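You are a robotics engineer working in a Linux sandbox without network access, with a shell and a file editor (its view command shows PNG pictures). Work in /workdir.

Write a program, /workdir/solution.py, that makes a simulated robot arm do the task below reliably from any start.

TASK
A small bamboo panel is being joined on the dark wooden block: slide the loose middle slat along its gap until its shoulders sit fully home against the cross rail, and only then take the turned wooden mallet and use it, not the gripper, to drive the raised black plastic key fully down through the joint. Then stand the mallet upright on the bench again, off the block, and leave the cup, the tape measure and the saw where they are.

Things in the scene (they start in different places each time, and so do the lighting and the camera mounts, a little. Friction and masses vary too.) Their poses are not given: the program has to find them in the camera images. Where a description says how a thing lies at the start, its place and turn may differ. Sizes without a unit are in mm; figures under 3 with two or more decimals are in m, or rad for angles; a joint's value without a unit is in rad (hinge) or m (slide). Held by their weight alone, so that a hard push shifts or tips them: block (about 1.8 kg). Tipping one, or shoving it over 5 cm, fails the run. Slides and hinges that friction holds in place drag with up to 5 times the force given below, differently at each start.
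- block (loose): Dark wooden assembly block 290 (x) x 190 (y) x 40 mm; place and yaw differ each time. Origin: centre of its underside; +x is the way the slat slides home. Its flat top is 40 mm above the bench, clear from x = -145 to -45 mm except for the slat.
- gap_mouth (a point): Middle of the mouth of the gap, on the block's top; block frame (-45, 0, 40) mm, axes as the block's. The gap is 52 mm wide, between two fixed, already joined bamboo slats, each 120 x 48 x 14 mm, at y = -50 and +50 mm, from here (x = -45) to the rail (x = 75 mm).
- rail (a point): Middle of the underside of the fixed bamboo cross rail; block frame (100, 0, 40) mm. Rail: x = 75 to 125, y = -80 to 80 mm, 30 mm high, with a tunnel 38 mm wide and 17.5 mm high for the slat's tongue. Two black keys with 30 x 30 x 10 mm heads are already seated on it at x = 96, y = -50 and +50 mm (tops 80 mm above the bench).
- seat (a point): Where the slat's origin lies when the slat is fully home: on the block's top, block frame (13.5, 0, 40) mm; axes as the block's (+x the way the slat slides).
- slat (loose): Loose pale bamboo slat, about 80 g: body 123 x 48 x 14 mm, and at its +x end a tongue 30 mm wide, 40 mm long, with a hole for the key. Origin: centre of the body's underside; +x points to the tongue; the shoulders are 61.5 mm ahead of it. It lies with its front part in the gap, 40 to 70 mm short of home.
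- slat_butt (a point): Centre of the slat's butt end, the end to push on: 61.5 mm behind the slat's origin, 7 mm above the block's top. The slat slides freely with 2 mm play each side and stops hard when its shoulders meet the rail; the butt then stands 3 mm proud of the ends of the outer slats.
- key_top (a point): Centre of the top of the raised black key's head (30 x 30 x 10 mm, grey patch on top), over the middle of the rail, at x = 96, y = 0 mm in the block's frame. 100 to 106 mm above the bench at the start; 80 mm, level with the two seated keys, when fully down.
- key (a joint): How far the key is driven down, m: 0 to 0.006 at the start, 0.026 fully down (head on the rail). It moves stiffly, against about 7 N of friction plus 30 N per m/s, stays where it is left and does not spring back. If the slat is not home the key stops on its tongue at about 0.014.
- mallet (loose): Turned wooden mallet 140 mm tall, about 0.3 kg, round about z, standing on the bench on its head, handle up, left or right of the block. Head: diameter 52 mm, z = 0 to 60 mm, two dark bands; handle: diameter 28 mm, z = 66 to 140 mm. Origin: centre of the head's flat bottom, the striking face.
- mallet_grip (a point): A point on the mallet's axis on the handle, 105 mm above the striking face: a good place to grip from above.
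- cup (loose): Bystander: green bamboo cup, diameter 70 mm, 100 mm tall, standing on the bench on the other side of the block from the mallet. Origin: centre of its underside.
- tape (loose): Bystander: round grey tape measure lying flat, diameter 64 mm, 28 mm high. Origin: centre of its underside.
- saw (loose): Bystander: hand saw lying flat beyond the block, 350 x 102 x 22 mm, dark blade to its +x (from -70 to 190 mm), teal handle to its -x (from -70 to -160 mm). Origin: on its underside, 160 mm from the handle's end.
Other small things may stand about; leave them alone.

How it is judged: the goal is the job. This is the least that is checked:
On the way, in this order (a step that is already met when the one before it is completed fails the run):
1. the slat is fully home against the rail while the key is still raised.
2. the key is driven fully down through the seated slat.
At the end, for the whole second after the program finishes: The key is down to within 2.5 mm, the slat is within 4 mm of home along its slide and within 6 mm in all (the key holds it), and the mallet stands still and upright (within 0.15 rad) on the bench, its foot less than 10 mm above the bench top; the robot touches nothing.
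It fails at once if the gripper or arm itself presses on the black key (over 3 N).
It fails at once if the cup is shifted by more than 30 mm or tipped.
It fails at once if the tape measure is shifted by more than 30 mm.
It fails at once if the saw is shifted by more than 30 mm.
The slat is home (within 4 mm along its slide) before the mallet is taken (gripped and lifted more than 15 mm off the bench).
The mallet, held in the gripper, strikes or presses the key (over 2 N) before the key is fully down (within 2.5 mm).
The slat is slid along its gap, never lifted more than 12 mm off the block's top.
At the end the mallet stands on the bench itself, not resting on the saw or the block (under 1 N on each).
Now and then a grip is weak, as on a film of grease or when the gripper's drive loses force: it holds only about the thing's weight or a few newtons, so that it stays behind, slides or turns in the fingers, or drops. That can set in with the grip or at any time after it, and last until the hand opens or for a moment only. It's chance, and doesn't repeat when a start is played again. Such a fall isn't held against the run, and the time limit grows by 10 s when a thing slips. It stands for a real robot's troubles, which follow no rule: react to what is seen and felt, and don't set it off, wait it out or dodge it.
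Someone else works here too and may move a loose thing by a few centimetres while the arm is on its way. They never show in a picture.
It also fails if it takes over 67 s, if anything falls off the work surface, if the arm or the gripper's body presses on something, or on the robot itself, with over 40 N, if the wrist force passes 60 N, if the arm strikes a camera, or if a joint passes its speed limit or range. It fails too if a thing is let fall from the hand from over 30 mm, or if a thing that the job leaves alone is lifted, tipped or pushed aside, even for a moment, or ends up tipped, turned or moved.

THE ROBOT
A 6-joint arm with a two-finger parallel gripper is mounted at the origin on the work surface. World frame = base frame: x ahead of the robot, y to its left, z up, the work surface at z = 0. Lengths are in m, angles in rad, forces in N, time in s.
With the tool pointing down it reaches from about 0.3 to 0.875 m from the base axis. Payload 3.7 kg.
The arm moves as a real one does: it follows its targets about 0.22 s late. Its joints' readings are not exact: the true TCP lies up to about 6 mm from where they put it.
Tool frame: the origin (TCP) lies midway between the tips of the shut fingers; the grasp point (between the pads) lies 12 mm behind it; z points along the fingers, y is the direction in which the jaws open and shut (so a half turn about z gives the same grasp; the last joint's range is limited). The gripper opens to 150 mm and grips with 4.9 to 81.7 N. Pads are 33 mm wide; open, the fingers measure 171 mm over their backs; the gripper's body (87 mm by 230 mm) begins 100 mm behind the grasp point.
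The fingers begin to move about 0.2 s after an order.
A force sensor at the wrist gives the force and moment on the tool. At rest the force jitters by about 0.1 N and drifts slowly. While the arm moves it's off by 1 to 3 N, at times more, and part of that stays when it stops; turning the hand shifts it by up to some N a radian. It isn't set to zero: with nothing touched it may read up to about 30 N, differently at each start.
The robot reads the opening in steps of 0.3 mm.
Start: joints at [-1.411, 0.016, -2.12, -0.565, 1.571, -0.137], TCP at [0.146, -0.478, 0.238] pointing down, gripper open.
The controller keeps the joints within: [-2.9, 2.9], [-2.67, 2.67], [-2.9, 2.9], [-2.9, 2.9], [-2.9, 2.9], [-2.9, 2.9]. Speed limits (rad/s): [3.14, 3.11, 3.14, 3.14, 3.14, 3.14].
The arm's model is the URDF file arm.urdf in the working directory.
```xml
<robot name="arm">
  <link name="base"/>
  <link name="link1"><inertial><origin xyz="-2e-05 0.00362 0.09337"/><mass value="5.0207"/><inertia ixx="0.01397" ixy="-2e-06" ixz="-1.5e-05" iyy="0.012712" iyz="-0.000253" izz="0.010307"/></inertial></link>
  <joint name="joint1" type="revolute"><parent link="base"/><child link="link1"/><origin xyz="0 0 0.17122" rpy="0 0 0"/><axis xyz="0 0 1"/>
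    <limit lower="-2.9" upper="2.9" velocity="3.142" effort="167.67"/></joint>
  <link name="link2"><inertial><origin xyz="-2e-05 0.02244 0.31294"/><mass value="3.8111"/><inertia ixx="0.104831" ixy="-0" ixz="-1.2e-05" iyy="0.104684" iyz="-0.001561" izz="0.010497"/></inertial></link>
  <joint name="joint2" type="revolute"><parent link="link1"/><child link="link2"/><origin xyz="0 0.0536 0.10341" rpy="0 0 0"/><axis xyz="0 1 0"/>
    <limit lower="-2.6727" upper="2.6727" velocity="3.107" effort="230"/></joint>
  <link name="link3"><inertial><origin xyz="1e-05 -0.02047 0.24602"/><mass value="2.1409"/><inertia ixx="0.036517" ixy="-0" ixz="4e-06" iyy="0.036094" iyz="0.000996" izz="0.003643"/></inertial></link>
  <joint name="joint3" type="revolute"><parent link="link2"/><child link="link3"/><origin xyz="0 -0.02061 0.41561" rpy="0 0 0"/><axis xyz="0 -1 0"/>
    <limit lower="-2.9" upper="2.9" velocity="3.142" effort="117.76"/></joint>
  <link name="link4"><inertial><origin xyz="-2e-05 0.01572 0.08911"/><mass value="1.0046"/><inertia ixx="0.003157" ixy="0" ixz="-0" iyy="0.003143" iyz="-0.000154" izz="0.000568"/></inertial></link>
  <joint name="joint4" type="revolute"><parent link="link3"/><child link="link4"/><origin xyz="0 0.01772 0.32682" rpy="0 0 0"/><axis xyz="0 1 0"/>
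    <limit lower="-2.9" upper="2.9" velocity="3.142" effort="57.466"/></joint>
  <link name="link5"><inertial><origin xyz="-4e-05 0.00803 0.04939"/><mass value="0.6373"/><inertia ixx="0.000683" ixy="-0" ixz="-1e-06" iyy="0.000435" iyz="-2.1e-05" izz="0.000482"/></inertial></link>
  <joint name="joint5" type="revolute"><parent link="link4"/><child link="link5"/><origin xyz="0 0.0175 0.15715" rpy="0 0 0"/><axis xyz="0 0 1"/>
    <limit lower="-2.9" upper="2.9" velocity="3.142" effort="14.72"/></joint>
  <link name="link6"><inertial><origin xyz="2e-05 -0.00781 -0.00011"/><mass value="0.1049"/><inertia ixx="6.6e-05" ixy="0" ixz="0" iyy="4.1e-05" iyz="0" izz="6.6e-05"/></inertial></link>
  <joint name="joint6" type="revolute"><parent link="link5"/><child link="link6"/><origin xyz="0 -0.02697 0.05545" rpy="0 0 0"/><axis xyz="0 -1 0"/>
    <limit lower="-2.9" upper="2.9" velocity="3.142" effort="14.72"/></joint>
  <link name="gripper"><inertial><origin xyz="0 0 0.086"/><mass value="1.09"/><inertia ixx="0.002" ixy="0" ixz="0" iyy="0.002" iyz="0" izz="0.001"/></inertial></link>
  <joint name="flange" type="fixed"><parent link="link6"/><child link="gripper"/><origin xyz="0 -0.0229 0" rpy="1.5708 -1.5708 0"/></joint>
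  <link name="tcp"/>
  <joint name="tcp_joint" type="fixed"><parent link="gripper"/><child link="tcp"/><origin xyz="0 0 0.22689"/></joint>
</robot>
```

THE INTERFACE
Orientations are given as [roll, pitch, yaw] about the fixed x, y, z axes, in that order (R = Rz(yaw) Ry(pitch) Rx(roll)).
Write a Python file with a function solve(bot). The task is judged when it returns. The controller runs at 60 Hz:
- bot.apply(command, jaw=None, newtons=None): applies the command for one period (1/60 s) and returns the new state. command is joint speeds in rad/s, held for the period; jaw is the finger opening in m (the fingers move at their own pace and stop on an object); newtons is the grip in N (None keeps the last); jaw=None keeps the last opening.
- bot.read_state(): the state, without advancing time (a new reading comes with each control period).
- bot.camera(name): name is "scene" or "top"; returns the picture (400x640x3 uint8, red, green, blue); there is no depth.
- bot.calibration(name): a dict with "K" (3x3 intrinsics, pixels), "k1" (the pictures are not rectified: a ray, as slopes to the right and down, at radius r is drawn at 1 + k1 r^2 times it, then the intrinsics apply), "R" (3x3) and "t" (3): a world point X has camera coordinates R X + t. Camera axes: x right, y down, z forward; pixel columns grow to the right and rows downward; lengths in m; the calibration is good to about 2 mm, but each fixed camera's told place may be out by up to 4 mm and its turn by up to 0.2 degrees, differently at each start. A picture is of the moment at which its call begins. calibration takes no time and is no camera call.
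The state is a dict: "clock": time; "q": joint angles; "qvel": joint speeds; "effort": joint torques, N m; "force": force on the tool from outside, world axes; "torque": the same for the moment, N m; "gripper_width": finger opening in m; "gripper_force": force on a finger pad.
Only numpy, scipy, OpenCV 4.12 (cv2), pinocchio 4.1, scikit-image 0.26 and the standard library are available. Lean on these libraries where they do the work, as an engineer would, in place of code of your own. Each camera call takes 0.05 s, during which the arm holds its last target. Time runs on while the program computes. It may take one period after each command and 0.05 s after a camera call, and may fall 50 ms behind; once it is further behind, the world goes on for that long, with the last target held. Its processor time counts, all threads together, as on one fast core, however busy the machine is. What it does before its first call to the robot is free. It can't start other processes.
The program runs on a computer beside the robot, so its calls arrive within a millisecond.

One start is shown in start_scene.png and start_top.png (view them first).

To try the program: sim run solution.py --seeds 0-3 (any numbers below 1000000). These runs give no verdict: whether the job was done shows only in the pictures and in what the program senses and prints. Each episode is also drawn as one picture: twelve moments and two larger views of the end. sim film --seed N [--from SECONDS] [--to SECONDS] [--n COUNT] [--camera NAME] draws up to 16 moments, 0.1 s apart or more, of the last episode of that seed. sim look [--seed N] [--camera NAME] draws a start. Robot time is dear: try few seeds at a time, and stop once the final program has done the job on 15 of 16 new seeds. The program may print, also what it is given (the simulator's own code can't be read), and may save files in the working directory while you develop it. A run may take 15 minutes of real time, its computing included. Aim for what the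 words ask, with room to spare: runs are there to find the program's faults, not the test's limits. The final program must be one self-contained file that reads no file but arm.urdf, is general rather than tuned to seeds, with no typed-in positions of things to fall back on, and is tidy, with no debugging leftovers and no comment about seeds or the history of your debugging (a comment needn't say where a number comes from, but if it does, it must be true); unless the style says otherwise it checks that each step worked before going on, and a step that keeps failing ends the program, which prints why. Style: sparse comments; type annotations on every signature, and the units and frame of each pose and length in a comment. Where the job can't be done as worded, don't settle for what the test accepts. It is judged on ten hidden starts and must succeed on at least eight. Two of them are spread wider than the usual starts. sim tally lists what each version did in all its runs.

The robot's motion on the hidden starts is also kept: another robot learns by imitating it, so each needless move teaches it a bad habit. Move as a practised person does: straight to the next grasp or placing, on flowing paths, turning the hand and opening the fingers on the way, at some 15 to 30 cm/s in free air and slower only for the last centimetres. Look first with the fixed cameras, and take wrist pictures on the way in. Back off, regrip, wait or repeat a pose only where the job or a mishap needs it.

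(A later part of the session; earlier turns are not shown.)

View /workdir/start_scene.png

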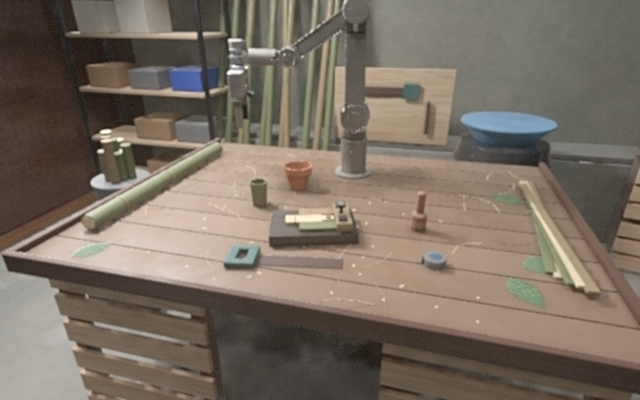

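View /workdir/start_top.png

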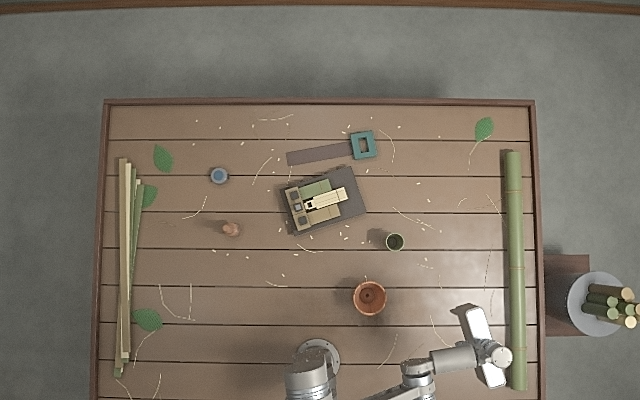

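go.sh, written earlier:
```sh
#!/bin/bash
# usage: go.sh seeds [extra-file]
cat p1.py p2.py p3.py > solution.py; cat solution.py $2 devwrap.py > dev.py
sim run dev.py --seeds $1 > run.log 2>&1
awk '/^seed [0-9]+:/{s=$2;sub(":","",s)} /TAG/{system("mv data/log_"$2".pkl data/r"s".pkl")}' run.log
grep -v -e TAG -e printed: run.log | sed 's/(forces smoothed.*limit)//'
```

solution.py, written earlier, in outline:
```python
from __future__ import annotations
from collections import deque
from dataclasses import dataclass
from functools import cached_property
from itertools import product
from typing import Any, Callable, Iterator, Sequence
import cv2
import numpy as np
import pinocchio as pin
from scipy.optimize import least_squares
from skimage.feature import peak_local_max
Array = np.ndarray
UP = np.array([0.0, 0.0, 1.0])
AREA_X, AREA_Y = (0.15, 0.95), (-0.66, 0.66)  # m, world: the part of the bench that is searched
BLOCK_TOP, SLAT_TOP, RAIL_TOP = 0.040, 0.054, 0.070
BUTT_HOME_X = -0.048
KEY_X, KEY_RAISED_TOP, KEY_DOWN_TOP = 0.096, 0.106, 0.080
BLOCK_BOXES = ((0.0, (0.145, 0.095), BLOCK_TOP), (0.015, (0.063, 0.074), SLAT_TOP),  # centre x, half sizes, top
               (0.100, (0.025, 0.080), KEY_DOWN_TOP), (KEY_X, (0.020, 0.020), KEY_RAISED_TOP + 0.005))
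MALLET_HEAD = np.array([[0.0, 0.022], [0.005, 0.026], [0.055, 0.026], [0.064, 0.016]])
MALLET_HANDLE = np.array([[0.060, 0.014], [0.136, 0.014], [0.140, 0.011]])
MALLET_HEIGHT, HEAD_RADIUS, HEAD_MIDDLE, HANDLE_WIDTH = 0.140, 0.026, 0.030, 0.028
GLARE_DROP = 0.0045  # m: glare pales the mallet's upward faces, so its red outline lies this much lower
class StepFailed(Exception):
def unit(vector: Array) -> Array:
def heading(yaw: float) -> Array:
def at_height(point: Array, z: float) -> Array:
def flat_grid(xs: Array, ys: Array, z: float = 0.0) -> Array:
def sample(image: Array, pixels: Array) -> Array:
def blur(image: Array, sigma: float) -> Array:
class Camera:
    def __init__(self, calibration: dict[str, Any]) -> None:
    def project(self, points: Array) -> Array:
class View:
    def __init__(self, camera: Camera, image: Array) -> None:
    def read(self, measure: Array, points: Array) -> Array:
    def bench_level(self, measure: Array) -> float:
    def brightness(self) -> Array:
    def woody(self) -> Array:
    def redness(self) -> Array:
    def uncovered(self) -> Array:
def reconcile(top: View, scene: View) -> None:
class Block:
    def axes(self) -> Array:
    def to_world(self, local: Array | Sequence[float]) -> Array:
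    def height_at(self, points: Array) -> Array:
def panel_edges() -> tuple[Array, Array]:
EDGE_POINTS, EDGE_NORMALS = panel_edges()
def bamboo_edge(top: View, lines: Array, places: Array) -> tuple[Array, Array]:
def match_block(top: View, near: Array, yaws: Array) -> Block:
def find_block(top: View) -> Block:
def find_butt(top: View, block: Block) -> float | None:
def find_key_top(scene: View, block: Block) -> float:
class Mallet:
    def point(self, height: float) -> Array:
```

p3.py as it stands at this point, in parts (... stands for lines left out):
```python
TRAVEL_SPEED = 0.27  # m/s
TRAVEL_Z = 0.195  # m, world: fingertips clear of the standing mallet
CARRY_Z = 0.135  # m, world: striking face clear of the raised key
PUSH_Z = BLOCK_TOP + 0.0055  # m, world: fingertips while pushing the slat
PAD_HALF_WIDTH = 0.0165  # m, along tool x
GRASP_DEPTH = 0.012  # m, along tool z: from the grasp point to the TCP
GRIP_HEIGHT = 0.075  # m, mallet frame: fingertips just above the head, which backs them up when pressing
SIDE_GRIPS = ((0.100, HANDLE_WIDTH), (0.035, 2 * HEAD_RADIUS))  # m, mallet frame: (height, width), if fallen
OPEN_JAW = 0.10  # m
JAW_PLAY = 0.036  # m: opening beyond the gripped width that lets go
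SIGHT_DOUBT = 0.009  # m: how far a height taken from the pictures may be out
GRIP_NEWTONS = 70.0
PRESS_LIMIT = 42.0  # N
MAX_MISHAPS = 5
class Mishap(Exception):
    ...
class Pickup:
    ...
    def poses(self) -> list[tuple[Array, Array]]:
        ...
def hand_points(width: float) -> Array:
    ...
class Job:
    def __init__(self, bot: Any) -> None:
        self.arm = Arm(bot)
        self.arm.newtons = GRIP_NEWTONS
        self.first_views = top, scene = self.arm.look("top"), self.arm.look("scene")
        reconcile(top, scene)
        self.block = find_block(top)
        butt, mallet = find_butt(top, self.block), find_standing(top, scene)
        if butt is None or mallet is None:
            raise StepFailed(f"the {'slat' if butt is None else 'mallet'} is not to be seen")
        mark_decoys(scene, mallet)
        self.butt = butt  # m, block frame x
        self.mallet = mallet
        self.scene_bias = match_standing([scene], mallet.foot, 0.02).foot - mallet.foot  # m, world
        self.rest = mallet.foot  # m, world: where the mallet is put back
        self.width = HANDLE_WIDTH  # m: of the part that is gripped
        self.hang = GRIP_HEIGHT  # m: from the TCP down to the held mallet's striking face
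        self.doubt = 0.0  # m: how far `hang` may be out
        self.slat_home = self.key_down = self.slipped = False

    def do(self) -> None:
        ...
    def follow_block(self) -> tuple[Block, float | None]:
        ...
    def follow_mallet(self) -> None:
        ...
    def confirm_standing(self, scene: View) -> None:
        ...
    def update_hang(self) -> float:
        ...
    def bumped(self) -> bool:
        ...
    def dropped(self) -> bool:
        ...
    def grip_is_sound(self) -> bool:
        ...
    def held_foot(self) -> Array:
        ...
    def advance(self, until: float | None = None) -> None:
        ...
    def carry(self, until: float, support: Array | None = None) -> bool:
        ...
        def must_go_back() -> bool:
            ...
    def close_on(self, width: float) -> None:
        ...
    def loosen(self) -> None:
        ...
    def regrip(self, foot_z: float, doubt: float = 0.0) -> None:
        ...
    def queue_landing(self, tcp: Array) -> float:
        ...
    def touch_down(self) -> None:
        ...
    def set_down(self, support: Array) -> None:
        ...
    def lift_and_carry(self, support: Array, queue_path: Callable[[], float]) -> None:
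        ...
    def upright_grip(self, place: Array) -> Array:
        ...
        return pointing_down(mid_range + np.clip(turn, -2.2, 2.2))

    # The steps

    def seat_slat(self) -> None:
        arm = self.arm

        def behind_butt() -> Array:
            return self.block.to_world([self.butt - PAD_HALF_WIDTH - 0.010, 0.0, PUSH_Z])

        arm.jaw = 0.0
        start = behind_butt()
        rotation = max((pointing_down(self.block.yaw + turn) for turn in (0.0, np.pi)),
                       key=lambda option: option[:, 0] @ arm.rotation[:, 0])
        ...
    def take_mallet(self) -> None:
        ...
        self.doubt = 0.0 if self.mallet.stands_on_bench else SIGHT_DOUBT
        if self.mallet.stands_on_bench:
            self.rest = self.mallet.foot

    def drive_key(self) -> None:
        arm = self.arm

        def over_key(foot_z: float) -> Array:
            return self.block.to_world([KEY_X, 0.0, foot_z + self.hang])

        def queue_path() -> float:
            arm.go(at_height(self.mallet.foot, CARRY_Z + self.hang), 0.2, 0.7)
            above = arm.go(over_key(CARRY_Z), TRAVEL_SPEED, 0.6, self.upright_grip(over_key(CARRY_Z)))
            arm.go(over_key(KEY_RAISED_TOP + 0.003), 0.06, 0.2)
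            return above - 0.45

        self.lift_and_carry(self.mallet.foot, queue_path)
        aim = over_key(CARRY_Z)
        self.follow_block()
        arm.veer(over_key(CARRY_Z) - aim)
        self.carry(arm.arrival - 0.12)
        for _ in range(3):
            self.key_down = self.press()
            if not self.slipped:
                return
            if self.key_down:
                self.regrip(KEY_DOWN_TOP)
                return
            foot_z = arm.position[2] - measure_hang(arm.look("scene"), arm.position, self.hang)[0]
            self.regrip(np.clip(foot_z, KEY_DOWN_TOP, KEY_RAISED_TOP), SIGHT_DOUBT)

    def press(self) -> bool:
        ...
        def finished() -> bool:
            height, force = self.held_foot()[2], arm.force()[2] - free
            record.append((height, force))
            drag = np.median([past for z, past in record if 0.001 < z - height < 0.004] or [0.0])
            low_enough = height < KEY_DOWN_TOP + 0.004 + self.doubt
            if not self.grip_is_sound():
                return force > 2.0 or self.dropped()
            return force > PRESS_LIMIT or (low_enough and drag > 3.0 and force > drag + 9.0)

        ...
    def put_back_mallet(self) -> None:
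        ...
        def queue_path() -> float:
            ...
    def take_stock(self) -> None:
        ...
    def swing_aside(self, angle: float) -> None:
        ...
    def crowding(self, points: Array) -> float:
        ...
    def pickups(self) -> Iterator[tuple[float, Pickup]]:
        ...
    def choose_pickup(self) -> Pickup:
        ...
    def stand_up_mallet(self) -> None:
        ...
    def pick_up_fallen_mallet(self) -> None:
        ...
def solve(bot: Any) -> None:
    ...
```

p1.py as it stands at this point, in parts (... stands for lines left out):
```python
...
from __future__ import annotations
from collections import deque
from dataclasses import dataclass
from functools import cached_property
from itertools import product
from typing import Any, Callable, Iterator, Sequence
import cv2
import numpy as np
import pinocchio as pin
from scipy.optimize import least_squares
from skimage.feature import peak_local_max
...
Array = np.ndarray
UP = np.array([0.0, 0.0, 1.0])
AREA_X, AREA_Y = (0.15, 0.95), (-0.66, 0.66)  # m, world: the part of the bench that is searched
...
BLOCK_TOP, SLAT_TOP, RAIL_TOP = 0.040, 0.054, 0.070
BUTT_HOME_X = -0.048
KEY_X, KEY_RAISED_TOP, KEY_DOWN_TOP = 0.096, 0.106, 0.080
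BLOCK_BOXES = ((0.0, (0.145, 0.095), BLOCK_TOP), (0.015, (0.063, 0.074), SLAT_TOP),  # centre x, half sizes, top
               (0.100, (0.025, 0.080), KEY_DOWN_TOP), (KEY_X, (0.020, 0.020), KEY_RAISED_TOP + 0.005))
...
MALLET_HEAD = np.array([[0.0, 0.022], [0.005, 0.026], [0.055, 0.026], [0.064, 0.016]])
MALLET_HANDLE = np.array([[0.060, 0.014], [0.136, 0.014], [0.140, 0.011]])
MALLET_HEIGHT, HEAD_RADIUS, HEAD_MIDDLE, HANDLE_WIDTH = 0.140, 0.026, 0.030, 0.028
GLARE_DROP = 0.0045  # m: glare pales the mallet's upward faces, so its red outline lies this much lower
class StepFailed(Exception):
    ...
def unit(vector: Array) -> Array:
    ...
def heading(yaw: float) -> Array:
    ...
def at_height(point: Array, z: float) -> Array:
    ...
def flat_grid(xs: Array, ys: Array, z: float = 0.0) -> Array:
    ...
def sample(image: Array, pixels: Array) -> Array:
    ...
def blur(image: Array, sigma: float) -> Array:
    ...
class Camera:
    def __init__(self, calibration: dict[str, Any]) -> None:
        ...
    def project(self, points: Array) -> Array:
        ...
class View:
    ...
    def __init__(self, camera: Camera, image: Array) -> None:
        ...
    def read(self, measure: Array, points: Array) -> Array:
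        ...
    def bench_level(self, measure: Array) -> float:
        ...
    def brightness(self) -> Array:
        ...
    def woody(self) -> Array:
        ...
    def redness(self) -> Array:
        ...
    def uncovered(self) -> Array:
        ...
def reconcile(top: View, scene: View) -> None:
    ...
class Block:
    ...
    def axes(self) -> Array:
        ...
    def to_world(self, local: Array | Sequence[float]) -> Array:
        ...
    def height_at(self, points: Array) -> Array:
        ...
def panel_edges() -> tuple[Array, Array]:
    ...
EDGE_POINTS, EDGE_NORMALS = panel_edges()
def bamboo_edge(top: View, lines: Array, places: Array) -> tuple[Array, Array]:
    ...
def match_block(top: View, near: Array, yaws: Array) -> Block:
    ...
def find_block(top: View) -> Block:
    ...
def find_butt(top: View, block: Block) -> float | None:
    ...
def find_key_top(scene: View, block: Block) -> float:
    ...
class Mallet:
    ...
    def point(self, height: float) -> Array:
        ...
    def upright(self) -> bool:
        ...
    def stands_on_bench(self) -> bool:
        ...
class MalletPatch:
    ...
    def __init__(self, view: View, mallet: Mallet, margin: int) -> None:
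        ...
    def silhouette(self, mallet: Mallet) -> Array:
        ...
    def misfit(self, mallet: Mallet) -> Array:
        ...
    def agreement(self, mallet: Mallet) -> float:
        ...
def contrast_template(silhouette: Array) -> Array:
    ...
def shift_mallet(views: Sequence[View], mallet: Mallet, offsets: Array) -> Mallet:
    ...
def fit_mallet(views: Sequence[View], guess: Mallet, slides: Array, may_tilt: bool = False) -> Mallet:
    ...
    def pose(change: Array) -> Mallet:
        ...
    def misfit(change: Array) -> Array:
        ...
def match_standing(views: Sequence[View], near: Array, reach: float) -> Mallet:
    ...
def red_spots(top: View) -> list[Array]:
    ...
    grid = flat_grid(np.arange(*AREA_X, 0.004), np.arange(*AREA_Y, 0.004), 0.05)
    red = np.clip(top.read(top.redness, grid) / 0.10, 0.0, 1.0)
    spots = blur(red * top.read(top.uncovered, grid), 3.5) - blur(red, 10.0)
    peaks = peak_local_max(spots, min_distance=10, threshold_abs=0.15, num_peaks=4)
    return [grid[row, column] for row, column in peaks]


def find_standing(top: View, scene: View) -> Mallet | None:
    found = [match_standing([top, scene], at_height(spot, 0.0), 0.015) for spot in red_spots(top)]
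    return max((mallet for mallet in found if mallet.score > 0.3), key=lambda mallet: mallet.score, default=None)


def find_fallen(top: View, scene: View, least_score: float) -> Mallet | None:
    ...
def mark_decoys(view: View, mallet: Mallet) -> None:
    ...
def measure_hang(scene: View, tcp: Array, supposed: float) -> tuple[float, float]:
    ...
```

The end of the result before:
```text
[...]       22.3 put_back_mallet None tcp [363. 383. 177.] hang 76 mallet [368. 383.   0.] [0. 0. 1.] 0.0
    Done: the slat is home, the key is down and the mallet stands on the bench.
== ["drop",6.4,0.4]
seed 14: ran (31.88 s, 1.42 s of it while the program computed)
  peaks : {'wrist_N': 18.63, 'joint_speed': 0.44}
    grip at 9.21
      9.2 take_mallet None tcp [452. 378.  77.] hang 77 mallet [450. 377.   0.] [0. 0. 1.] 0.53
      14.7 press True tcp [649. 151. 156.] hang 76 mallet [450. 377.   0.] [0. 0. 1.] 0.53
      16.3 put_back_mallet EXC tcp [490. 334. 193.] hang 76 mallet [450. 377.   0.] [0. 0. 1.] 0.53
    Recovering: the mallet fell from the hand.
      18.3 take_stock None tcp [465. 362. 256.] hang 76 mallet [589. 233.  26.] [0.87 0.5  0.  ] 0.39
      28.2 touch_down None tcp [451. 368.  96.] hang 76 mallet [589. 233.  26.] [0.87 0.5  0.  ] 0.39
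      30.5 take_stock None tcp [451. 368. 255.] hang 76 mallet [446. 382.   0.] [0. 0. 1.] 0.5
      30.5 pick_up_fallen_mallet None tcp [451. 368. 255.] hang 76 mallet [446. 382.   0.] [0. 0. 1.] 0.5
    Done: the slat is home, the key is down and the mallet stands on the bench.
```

```bash
cd /workdir; cat p1.py p2.py p3.py > solution.py; awk 'length>120{print FNR": "$0}' solution.py; python3 - <<'E'
import ast,re
src=open('solution.py').read();t=ast.parse(src)
for n in ast.walk(t):
    if isinstance(n,ast.FunctionDef):
        if n.returns is None or any(a.annotation is None and a.arg!='self' for a in n.args.args):print('untyped',n.name)
        if len(re.findall(r'\b'+n.name+r'\b',src))<2:print('unused',n.name)
for w in set(re.findall(r'\b[A-Z][A-Z_]{2,}\b',src)):
    if len(re.findall(r'\b'+w+r'\b',src))<2:print('unused',w)
E
grep -n -i -e seed -e debug solution.py; sim run solution.py --seeds 1000-1007 | sed 's/(forces smoothed.*limit)//' | grep -v printed:
```

```text
384:     best = max((mallet for mallet in found if mallet.score > least_score), key=lambda mallet: mallet.score, default=None)
unused INTER_CUBIC
unused MORPH_OPEN
unused INTER_LINEAR
unused LOCAL_WORLD_ALIGNED
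unused BORDER_REPLICATE
seed 1000: ran (19.47 s, 0.17 s of it while the program computed)
  peaks : {'wrist_N': 19.77, 'joint_speed': 0.26}; upsets: ['mallet was moved 30 mm at 1.3 s']
    Done: the slat is home, the key is down and the mallet stands on the bench.
seed 1001: ran (22.23 s, 0.28 s of it while the program computed)
  peaks : {'wrist_N': 20.08, 'joint_speed': 0.23}; upsets: ['mallet was moved 31 mm at 7.4 s']
    The mallet slipped; gripping it afresh.
    Done: the slat is home, the key is down and the mallet stands on the bench.
seed 1002: ran (21.01 s, 0.16 s of it while the program computed)
  peaks : {'wrist_N': 16.58, 'joint_speed': 0.23}
    Done: the slat is home, the key is down and the mallet stands on the bench.
seed 1003: ran (18.95 s, 0.15 s of it while the program computed)
  peaks : {'wrist_N': 20.62, 'joint_speed': 0.25}; upsets: ['mallet was moved 34 mm at 6.4 s']
    Done: the slat is home, the key is down and the mallet stands on the bench.
seed 1004: ran (24.12 s, 0.17 s of it while the program computed)
  peaks : {'wrist_N': 40.95, 'joint_speed': 0.24}; upsets: ['mallet was moved 32 mm at 1.7 s']
    The mallet slipped; gripping it afresh.
    The mallet slipped; gripping it afresh.
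    Done: the slat is home, the key is down and the mallet stands on the bench.
seed 1005: ran (19.29 s, 0.17 s of it while the program computed)
  peaks : {'wrist_N': 20.78, 'joint_speed': 0.24}
    Done: the slat is home, the key is down and the mallet stands on the bench.
seed 1006: ran (19.3 s, 0.18 s of it while the program computed)
  peaks : {'wrist_N': 19.47, 'joint_speed': 0.27}; upsets: ['mallet was moved 27 mm at 6.9 s']
    Done: the slat is home, the key is down and the mallet stands on the bench.
seed 1007: ran (20.0 s, 0.17 s of it while the program computed)
  peaks : {'wrist_N': 19.34, 'joint_speed': 0.32}; upsets: ['mallet was moved 19 mm at 1.1 s']
    Done: the slat is home, the key is down and the mallet stands on the bench.
seed 1000 drawn, picture: /workdir/pics/film_73_1000.png
seed 1001 drawn, picture: /workdir/pics/film_73_1001.png
seed 1002 drawn, picture: /workdir/pics/film_73_1002.png
seed 1003 drawn, picture: /workdir/pics/film_73_1003.png
seed 1004 drawn, picture: /workdir/pics/film_73_1004.png
seed 1005 drawn, picture: /workdir/pics/film_73_1005.png
seed 1006 drawn, picture: /workdir/pics/film_73_1006.png
seed 1007 drawn, picture: /workdir/pics/film_73_1007.png
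8 run
```

```bash
cd /workdir; sim film --seed 1004 --from 7.5 --to 19.5 --n 16 --camera scene; cp $(ls -t pics/*.png | head -1) pics/z.png; echo '["none",0,0]' > fault.json; ./go.sh 1004 inject.py | cut -c1-150;  ./go.sh 1001 inject.py | cut -c1-150
```

View /workdir/pics/z.png

```text
picture: /workdir/pics/part_0_1004.png
seed 1004: ran (21.22 s, 0.13 s of it while the program computed)
  peaks : {'wrist_N': 18.74, 'joint_speed': 0.24}; upsets: ['mallet was moved 32 mm at 1.7 s']
    grip at 8.58
      8.6 take_mallet None tcp [ 437. -341.   77.] hang 77 mallet [ 436. -341.    0.] [0. 0. 1.] 0.0
      14.8 press True tcp [620. 147. 157.] hang 77 mallet [ 436. -341.    0.] [0. 0. 1.] 0.0
      18.7 touch_down None tcp [ 437. -342.   77.] hang 77 mallet [ 436. -341.    0.] [0. 0. 1.] 0.0
      19.9 put_back_mallet None tcp [ 437. -342.  176.] hang 77 mallet [ 439. -344.    0.] [0. 0. 1.] 0.0
    Done: the slat is home, the key is down and the mallet stands on the bench.
seed 1004 drawn, picture: /workdir/pics/film_74_1004.png
1 run
seed 1001: ran (19.07 s, 0.33 s of it while the program computed)
  peaks : {'wrist_N': 20.05, 'joint_speed': 0.23}; upsets: ['mallet was moved 31 mm at 7.5 s']
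    grip at 8.91
      8.9 take_mallet None tcp [431. 257.  77.] hang 77 mallet [430. 256.   0.] [0. 0. 1.] 0.0
      13.8 press True tcp [492.  36. 157.] hang 77 mallet [430. 256.   0.] [0. 0. 1.] 0.0
      16.5 touch_down None tcp [431. 257.  77.] hang 77 mallet [430. 256.   0.] [0. 0. 1.] 0.0
      17.7 put_back_mallet None tcp [432. 257. 175.] hang 77 mallet [433. 258.   0.] [0. 0. 1.] 0.0
    Done: the slat is home, the key is down and the mallet stands on the bench.
seed 1001 drawn, picture: /workdir/pics/film_75_1001.png
1 run
```

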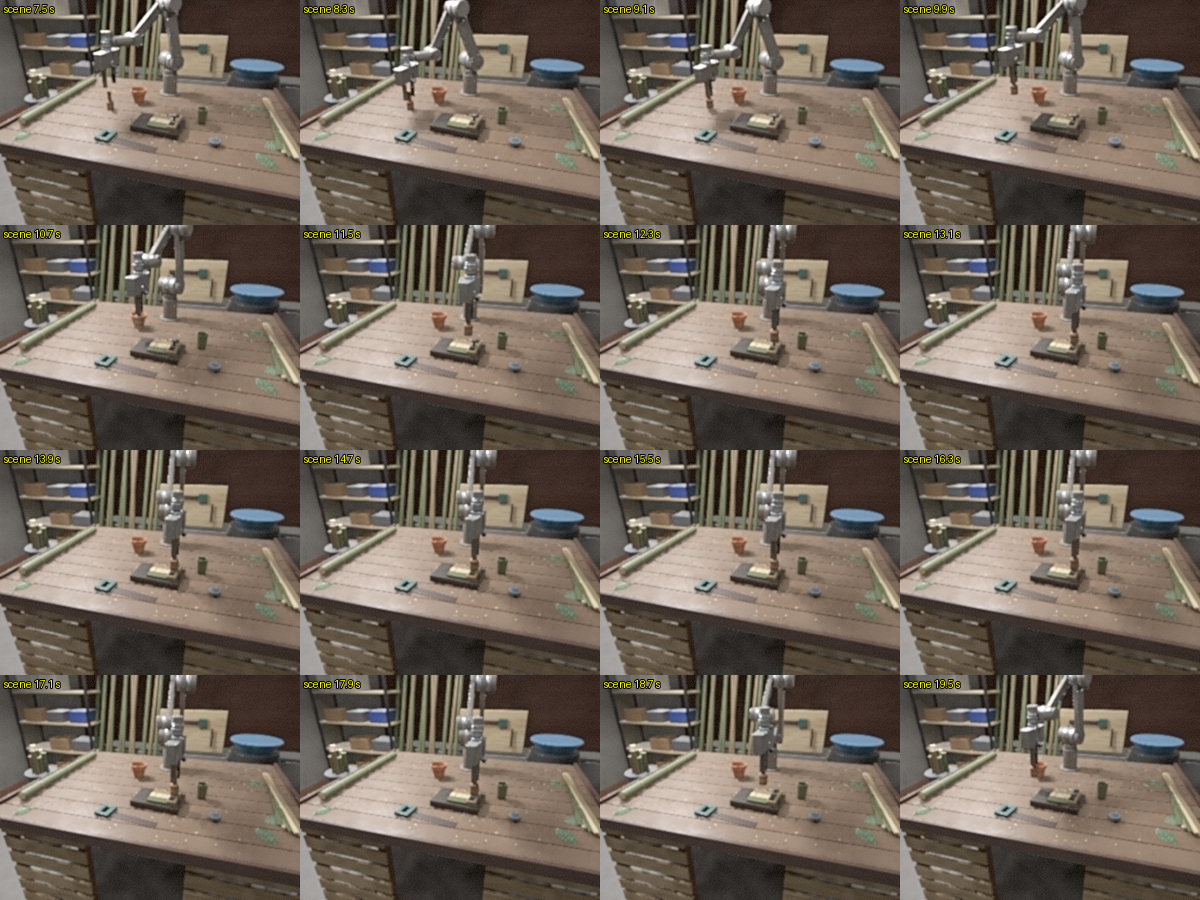

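```bash
cd /workdir; python3 - <<'E'
def sub(s,a,b):
    assert s.count(a)==1,(s.count(a),a);return s.replace(a,b)
s=open('p3.py').read()
s=sub(s,'''            low_enough =''','''            self.key_drag = max(self.key_drag, drag)
            low_enough =''')
s=sub(s,"low_enough and drag > 3.0 and force > drag + 9.0","low_enough and 3.0 < self.key_drag < force - 9.0")
s=sub(s,'''        self.carry(arm.arrival - 0.12)
''','''        self.carry(arm.arrival - 0.12)
        self.key_drag = 0.0
''')
s=sub(s,"        self.slat_home = self.key_down =","        self.key_drag = 0.0  # N: the key's friction as felt so far\n        self.slat_home = self.key_down =")
s=sub(s,'''        def over_key(foot_z: float) -> Array:
''','''        def over_key(foot_z: float) -> Array:  # TCP position; m, world
''')
s=sub(s,"def behind_butt() -> Array:\n","def behind_butt() -> Array:  # TCP position; m, world\n")
open('p3.py','w').write(s)
s=open('p1.py').read()
s=sub(s,"def find_standing(",'''def best_of(found: Sequence[Mallet], least_score: float) -> Mallet | None:
    return max((one for one in found if one.score > least_score), key=lambda one: one.score, default=None)


def find_standing(''')
s=sub(s,"max((mallet for mallet in found if mallet.score > least_score), key=lambda mallet: mallet.score, default=None)","best_of(found, least_score)")
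s=sub(s,"max((mallet for mallet in found if mallet.score > 0.3), key=lambda mallet: mallet.score, default=None)","best_of(found, 0.3)")
open('p1.py','w').write(s)
E
echo '["weak",5.7,99]' > fault.json; ./go.sh 1004 inject.py | cut -c1-150
```

```text
seed 1004: ran (23.31 s, 0.12 s of it while the program computed)
  peaks : {'wrist_N': 23.03, 'joint_speed': 0.24}; upsets: ['mallet was moved 32 mm at 1.7 s']
    grip at 8.57
      8.6 take_mallet None tcp [ 436. -341.   77.] hang 77 mallet [ 436. -341.    0.] [0. 0. 1.] 0.0
      14.3 press False tcp [619. 147. 157.] hang 77 mallet [ 436. -341.    0.] [0. 0. 1.] 0.0
    The mallet slipped; gripping it afresh.
      15.5 regrip None tcp [617. 147. 160.] hang 80 mallet [ 436. -341.    0.] [0. 0. 1.] 0.0
      16.9 press True tcp [620. 147. 160.] hang 80 mallet [ 436. -341.    0.] [0. 0. 1.] 0.0
      20.8 touch_down None tcp [ 436. -342.   80.] hang 80 mallet [ 436. -341.    0.] [0. 0. 1.] 0.0
      22.0 put_back_mallet None tcp [ 437. -342.  176.] hang 80 mallet [ 440. -344.    0.] [0. 0. 1.] 0.0
    Done: the slat is home, the key is down and the mallet stands on the bench.
seed 1004 drawn, picture: /workdir/pics/film_76_1004.png
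1 run
```

```bash
cd /workdir; cat p1.py p2.py p3.py > solution.py; for r in 2000-2007 2008-2015; do sim run solution.py --seeds $r | sed 's/(forces smoothed.*limit)//' | grep -v -e printed: -e drawn; done
python3 - <<'E'
import cv2,glob,numpy as np
for k in range(2):
    T=[]
    for s in range(2000+8*k,2008+8*k):
        im=cv2.imread(glob.glob(f'pics/film_*_{s}.png')[0])
        a=cv2.resize(im[75:165,65:265],(600,270),interpolation=cv2.INTER_CUBIC);b=cv2.resize(im[825:1005,730:1130],(600,270),interpolation=cv2.INTER_CUBIC)
        cv2.putText(a,str(s),(5,20),0,.7,(0,255,255),2);T.append(np.vstack([a,b])[:,30:570])
    cv2.imwrite(f'pics/end{k}.png',np.vstack([np.hstack(T[:4]),np.hstack(T[4:])]))
E
```

View /workdir/pics/end0.png

View /workdir/pics/end1.png

```text
seed 2000: ran (18.99 s, 0.19 s of it while the program computed)
  peaks : {'wrist_N': 19.71, 'joint_speed': 0.26}; upsets: ['mallet was moved 18 mm at 6.5 s']
    Done: the slat is home, the key is down and the mallet stands on the bench.
seed 2001: ran (21.44 s, 0.17 s of it while the program computed)
  peaks : {'wrist_N': 22.85, 'joint_speed': 0.2}
    The mallet slipped; gripping it afresh.
    Done: the slat is home, the key is down and the mallet stands on the bench.
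seed 2002: ran (19.61 s, 0.17 s of it while the program computed)
  peaks : {'wrist_N': 19.8, 'joint_speed': 0.32}
    Done: the slat is home, the key is down and the mallet stands on the bench.
seed 2003: ran (19.64 s, 0.17 s of it while the program computed)
  peaks : {'wrist_N': 19.29, 'joint_speed': 0.21}
    Done: the slat is home, the key is down and the mallet stands on the bench.
seed 2004: ran (21.3 s, 0.18 s of it while the program computed)
  peaks : {'wrist_N': 19.85, 'joint_speed': 0.2}; upsets: ['mallet was moved 35 mm at 7.6 s']
    Done: the slat is home, the key is down and the mallet stands on the bench.
seed 2005: ran (20.22 s, 0.18 s of it while the program computed)
  peaks : {'wrist_N': 18.99, 'joint_speed': 0.19}; upsets: ['mallet was moved 27 mm at 7.1 s']
    Done: the slat is home, the key is down and the mallet stands on the bench.
seed 2006: ran (21.45 s, 0.17 s of it while the program computed)
  peaks : {'wrist_N': 19.32, 'joint_speed': 0.24}; upsets: ['mallet was moved 24 mm at 7.4 s']
    Done: the slat is home, the key is down and the mallet stands on the bench.
seed 2007: ran (20.25 s, 0.17 s of it while the program computed)
  peaks : {'wrist_N': 20.83, 'joint_speed': 0.28}; upsets: ['mallet was moved 34 mm at 1.3 s']
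    Done: the slat is home, the key is down and the mallet stands on the bench.
8 run
seed 2008: ran (19.32 s, 0.19 s of it while the program computed)
  peaks : {'wrist_N': 19.41, 'joint_speed': 0.32}
    Done: the slat is home, the key is down and the mallet stands on the bench.
seed 2009: ran (19.28 s, 0.17 s of it while the program computed)
  peaks : {'wrist_N': 20.3, 'joint_speed': 0.27}; upsets: ['mallet was moved 31 mm at 1.3 s']
    Done: the slat is home, the key is down and the mallet stands on the bench.
seed 2010: ran (18.47 s, 0.16 s of it while the program computed)
  peaks : {'wrist_N': 19.57, 'joint_speed': 0.31}
    Done: the slat is home, the key is down and the mallet stands on the bench.
seed 2011: ran (20.71 s, 0.16 s of it while the program computed)
  peaks : {'wrist_N': 20.53, 'joint_speed': 0.27}; upsets: ['mallet was moved 30 mm at 7.0 s']
    Done: the slat is home, the key is down and the mallet stands on the bench.
seed 2012: ran (20.21 s, 0.16 s of it while the program computed)
  peaks : {'wrist_N': 20.5, 'joint_speed': 0.26}
    Done: the slat is home, the key is down and the mallet stands on the bench.
seed 2013: ran (20.32 s, 0.21 s of it while the program computed)
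  peaks : {'wrist_N': 19.92, 'joint_speed': 0.22}; upsets: ['mallet was moved 24 mm at 7.4 s']
    Done: the slat is home, the key is down and the mallet stands on the bench.
seed 2014: ran (25.54 s, 0.14 s of it while the program computed)
  peaks : {'wrist_N': 20.01, 'joint_speed': 0.23}; upsets: ['mallet was moved 28 mm at 1.8 s']
    The mallet slipped; gripping it afresh.
    Done: the slat is home, the key is down and the mallet stands on the bench.
seed 2015: ran (18.97 s, 0.17 s of it while the program computed)
  peaks : {'wrist_N': 20.73, 'joint_speed': 0.18}; upsets: ['mallet was moved 31 mm at 7.3 s']
    Done: the slat is home, the key is down and the mallet stands on the bench.
8 run
```

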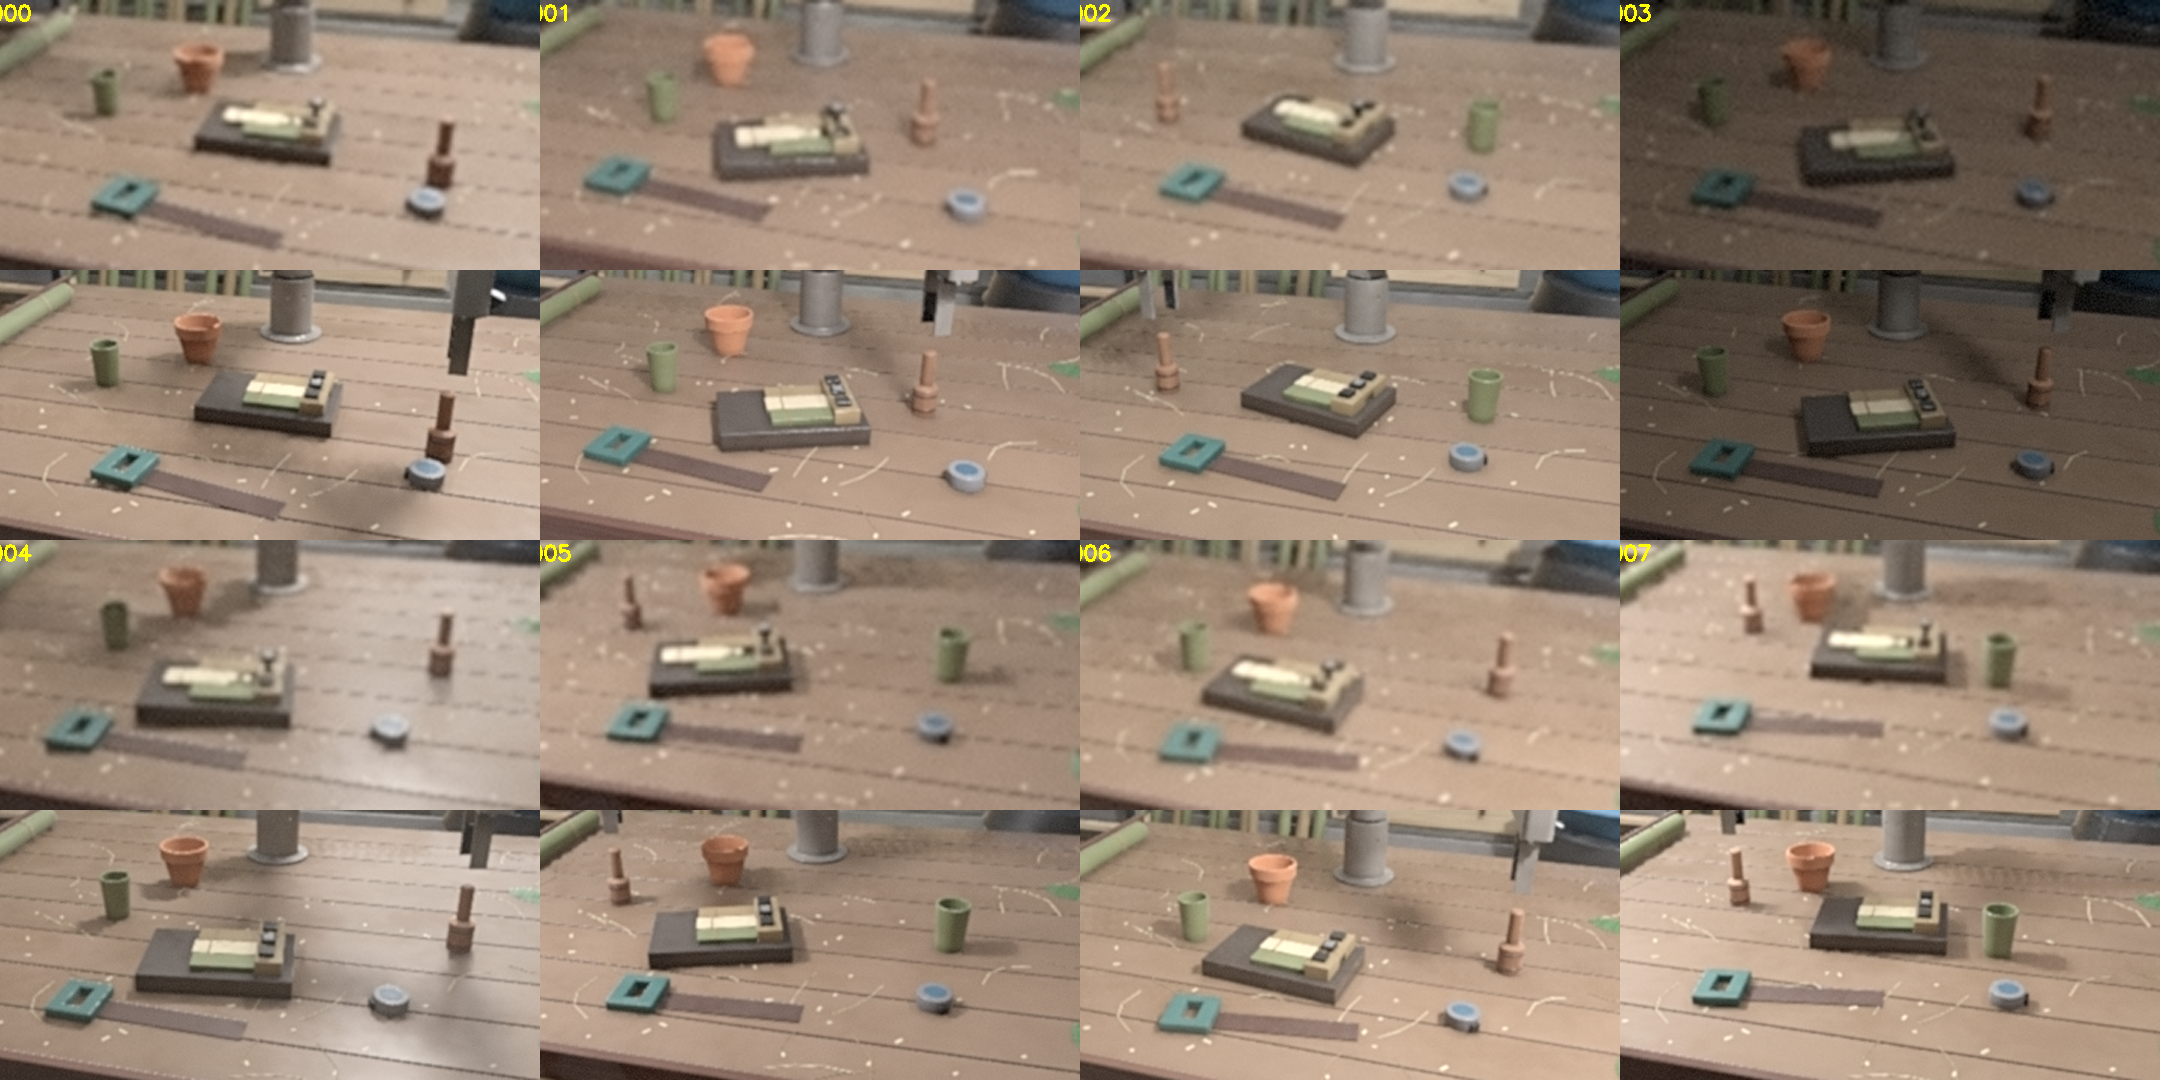

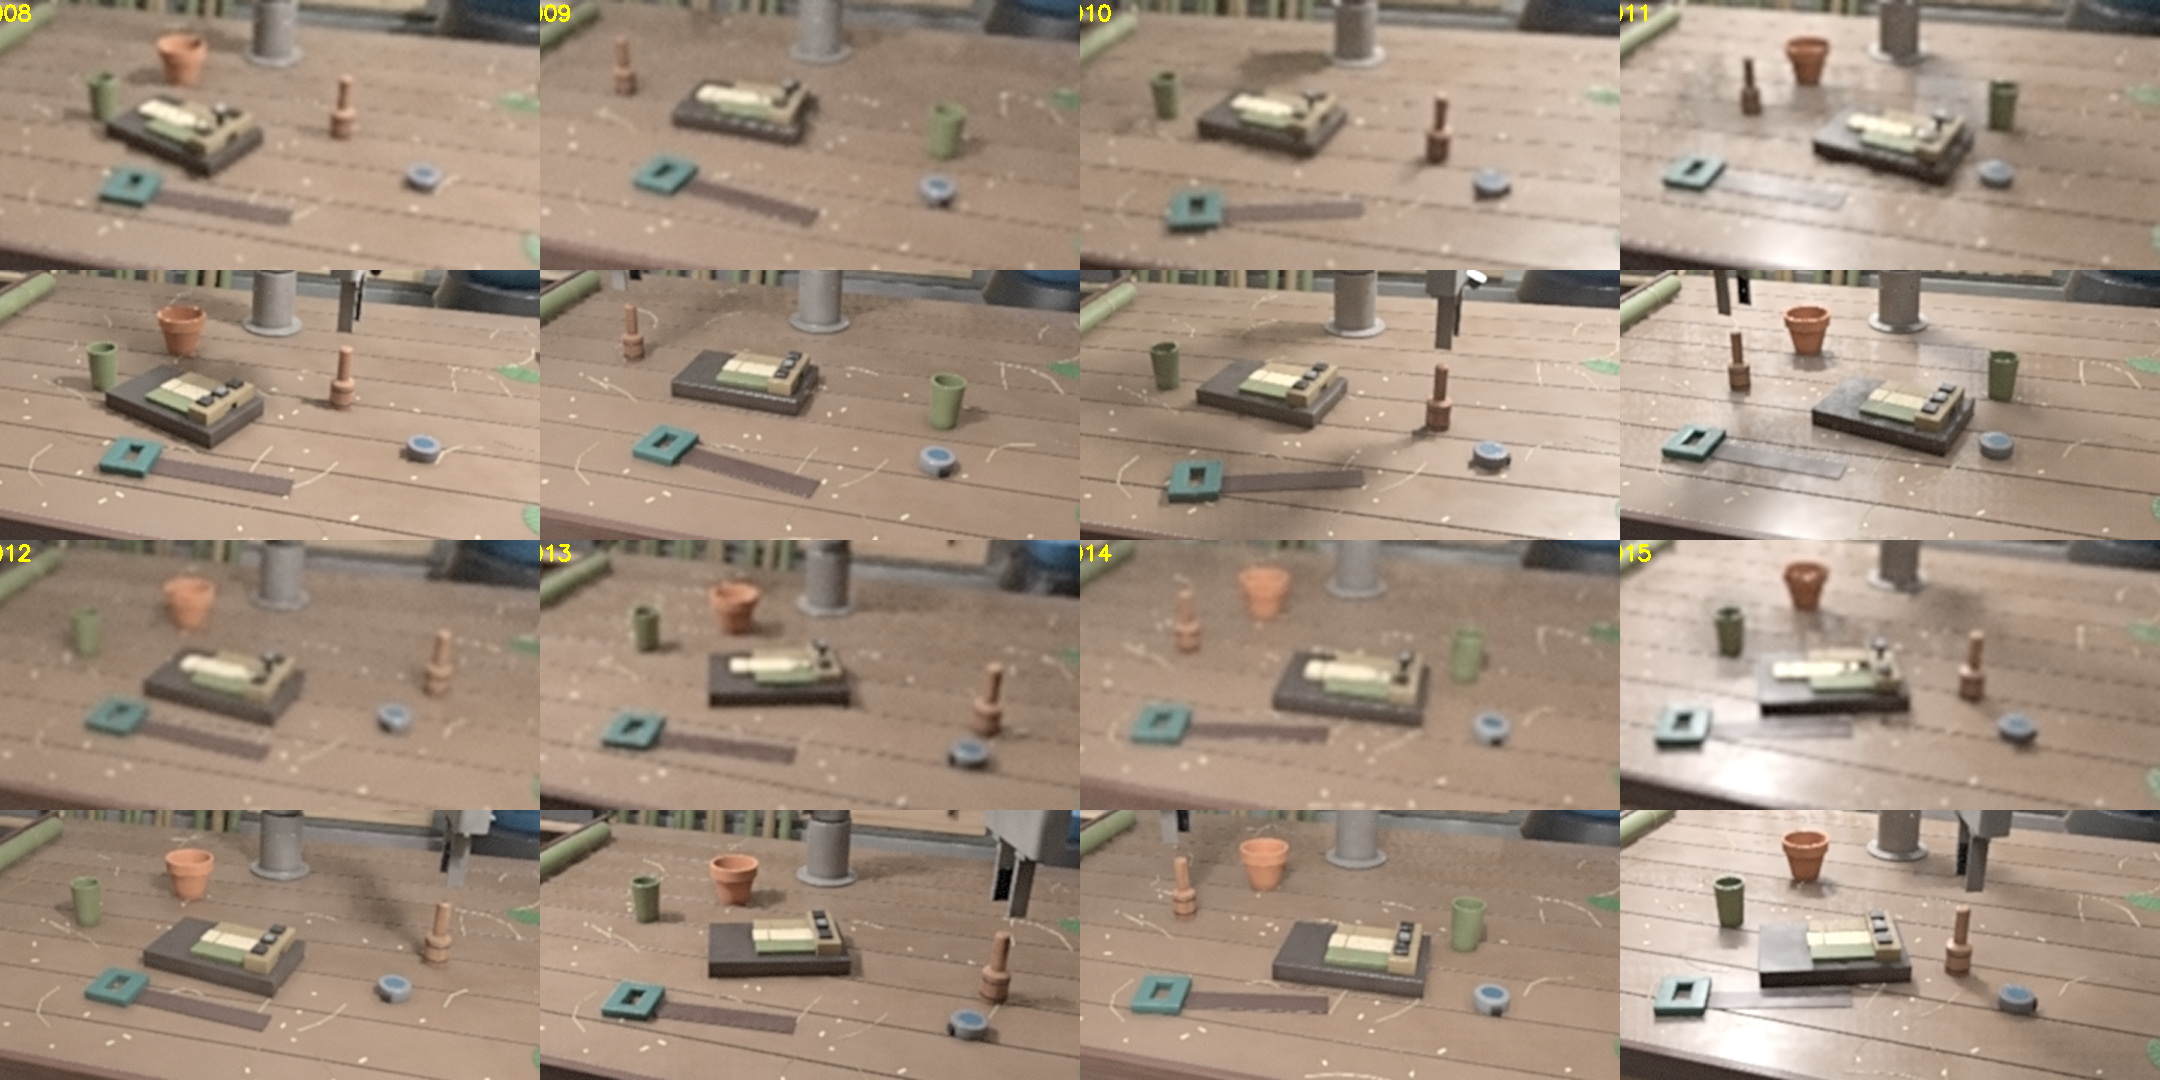

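```bash
cd /workdir; sim tally | tail -8; mkdir -p dev; for f in *.py *.sh *.log *.json data; do [ "$f" = solution.py ] || mv $f dev/; done; rm -rf __pycache__; python3 -B -c "import solution"; ls
```

```text
version 6, dev.py: 4 runs, on seeds 5,8,10-11; peak wrist force 20 N, highest fall 95 mm, largest shift of a thing to be left alone 0 mm
version 7, dev.py: 4 runs, on seeds 5,7,10,16; peak wrist force 19 N, highest fall 107 mm, largest shift of a thing to be left alone 0 mm
version 8, dev.py: 6 runs, on seeds 17-22; peak wrist force 21 N, highest fall 0 mm, largest shift of a thing to be left alone 0 mm
version 9, dev.py: 5 runs, on seeds 7,10,19,21,23; peak wrist force 36 N, highest fall 107 mm, largest shift of a thing to be left alone 0 mm
version 10, dev.py: 7 runs, on seeds 7,12-14,21,1001,1004; peak wrist force 20 N, highest fall 101 mm, largest shift of a thing to be left alone 0 mm
version 11, solution.py: 8 runs, on seeds 1000-1007; peak wrist force 41 N, highest fall 6 mm, largest shift of a thing to be left alone 0 mm
version 12, dev.py: 1 runs, on seeds 1004; peak wrist force 23 N, highest fall 0 mm, largest shift of a thing to be left alone 0 mm
version 13, solution.py as it stands: 16 runs, on seeds 2000-2015; peak wrist force 23 N, highest fall 0 mm, largest shift of a thing to be left alone 0 mm
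arm.urdf
dev
pics
solution.py
start_scene.png
start_top.png
```

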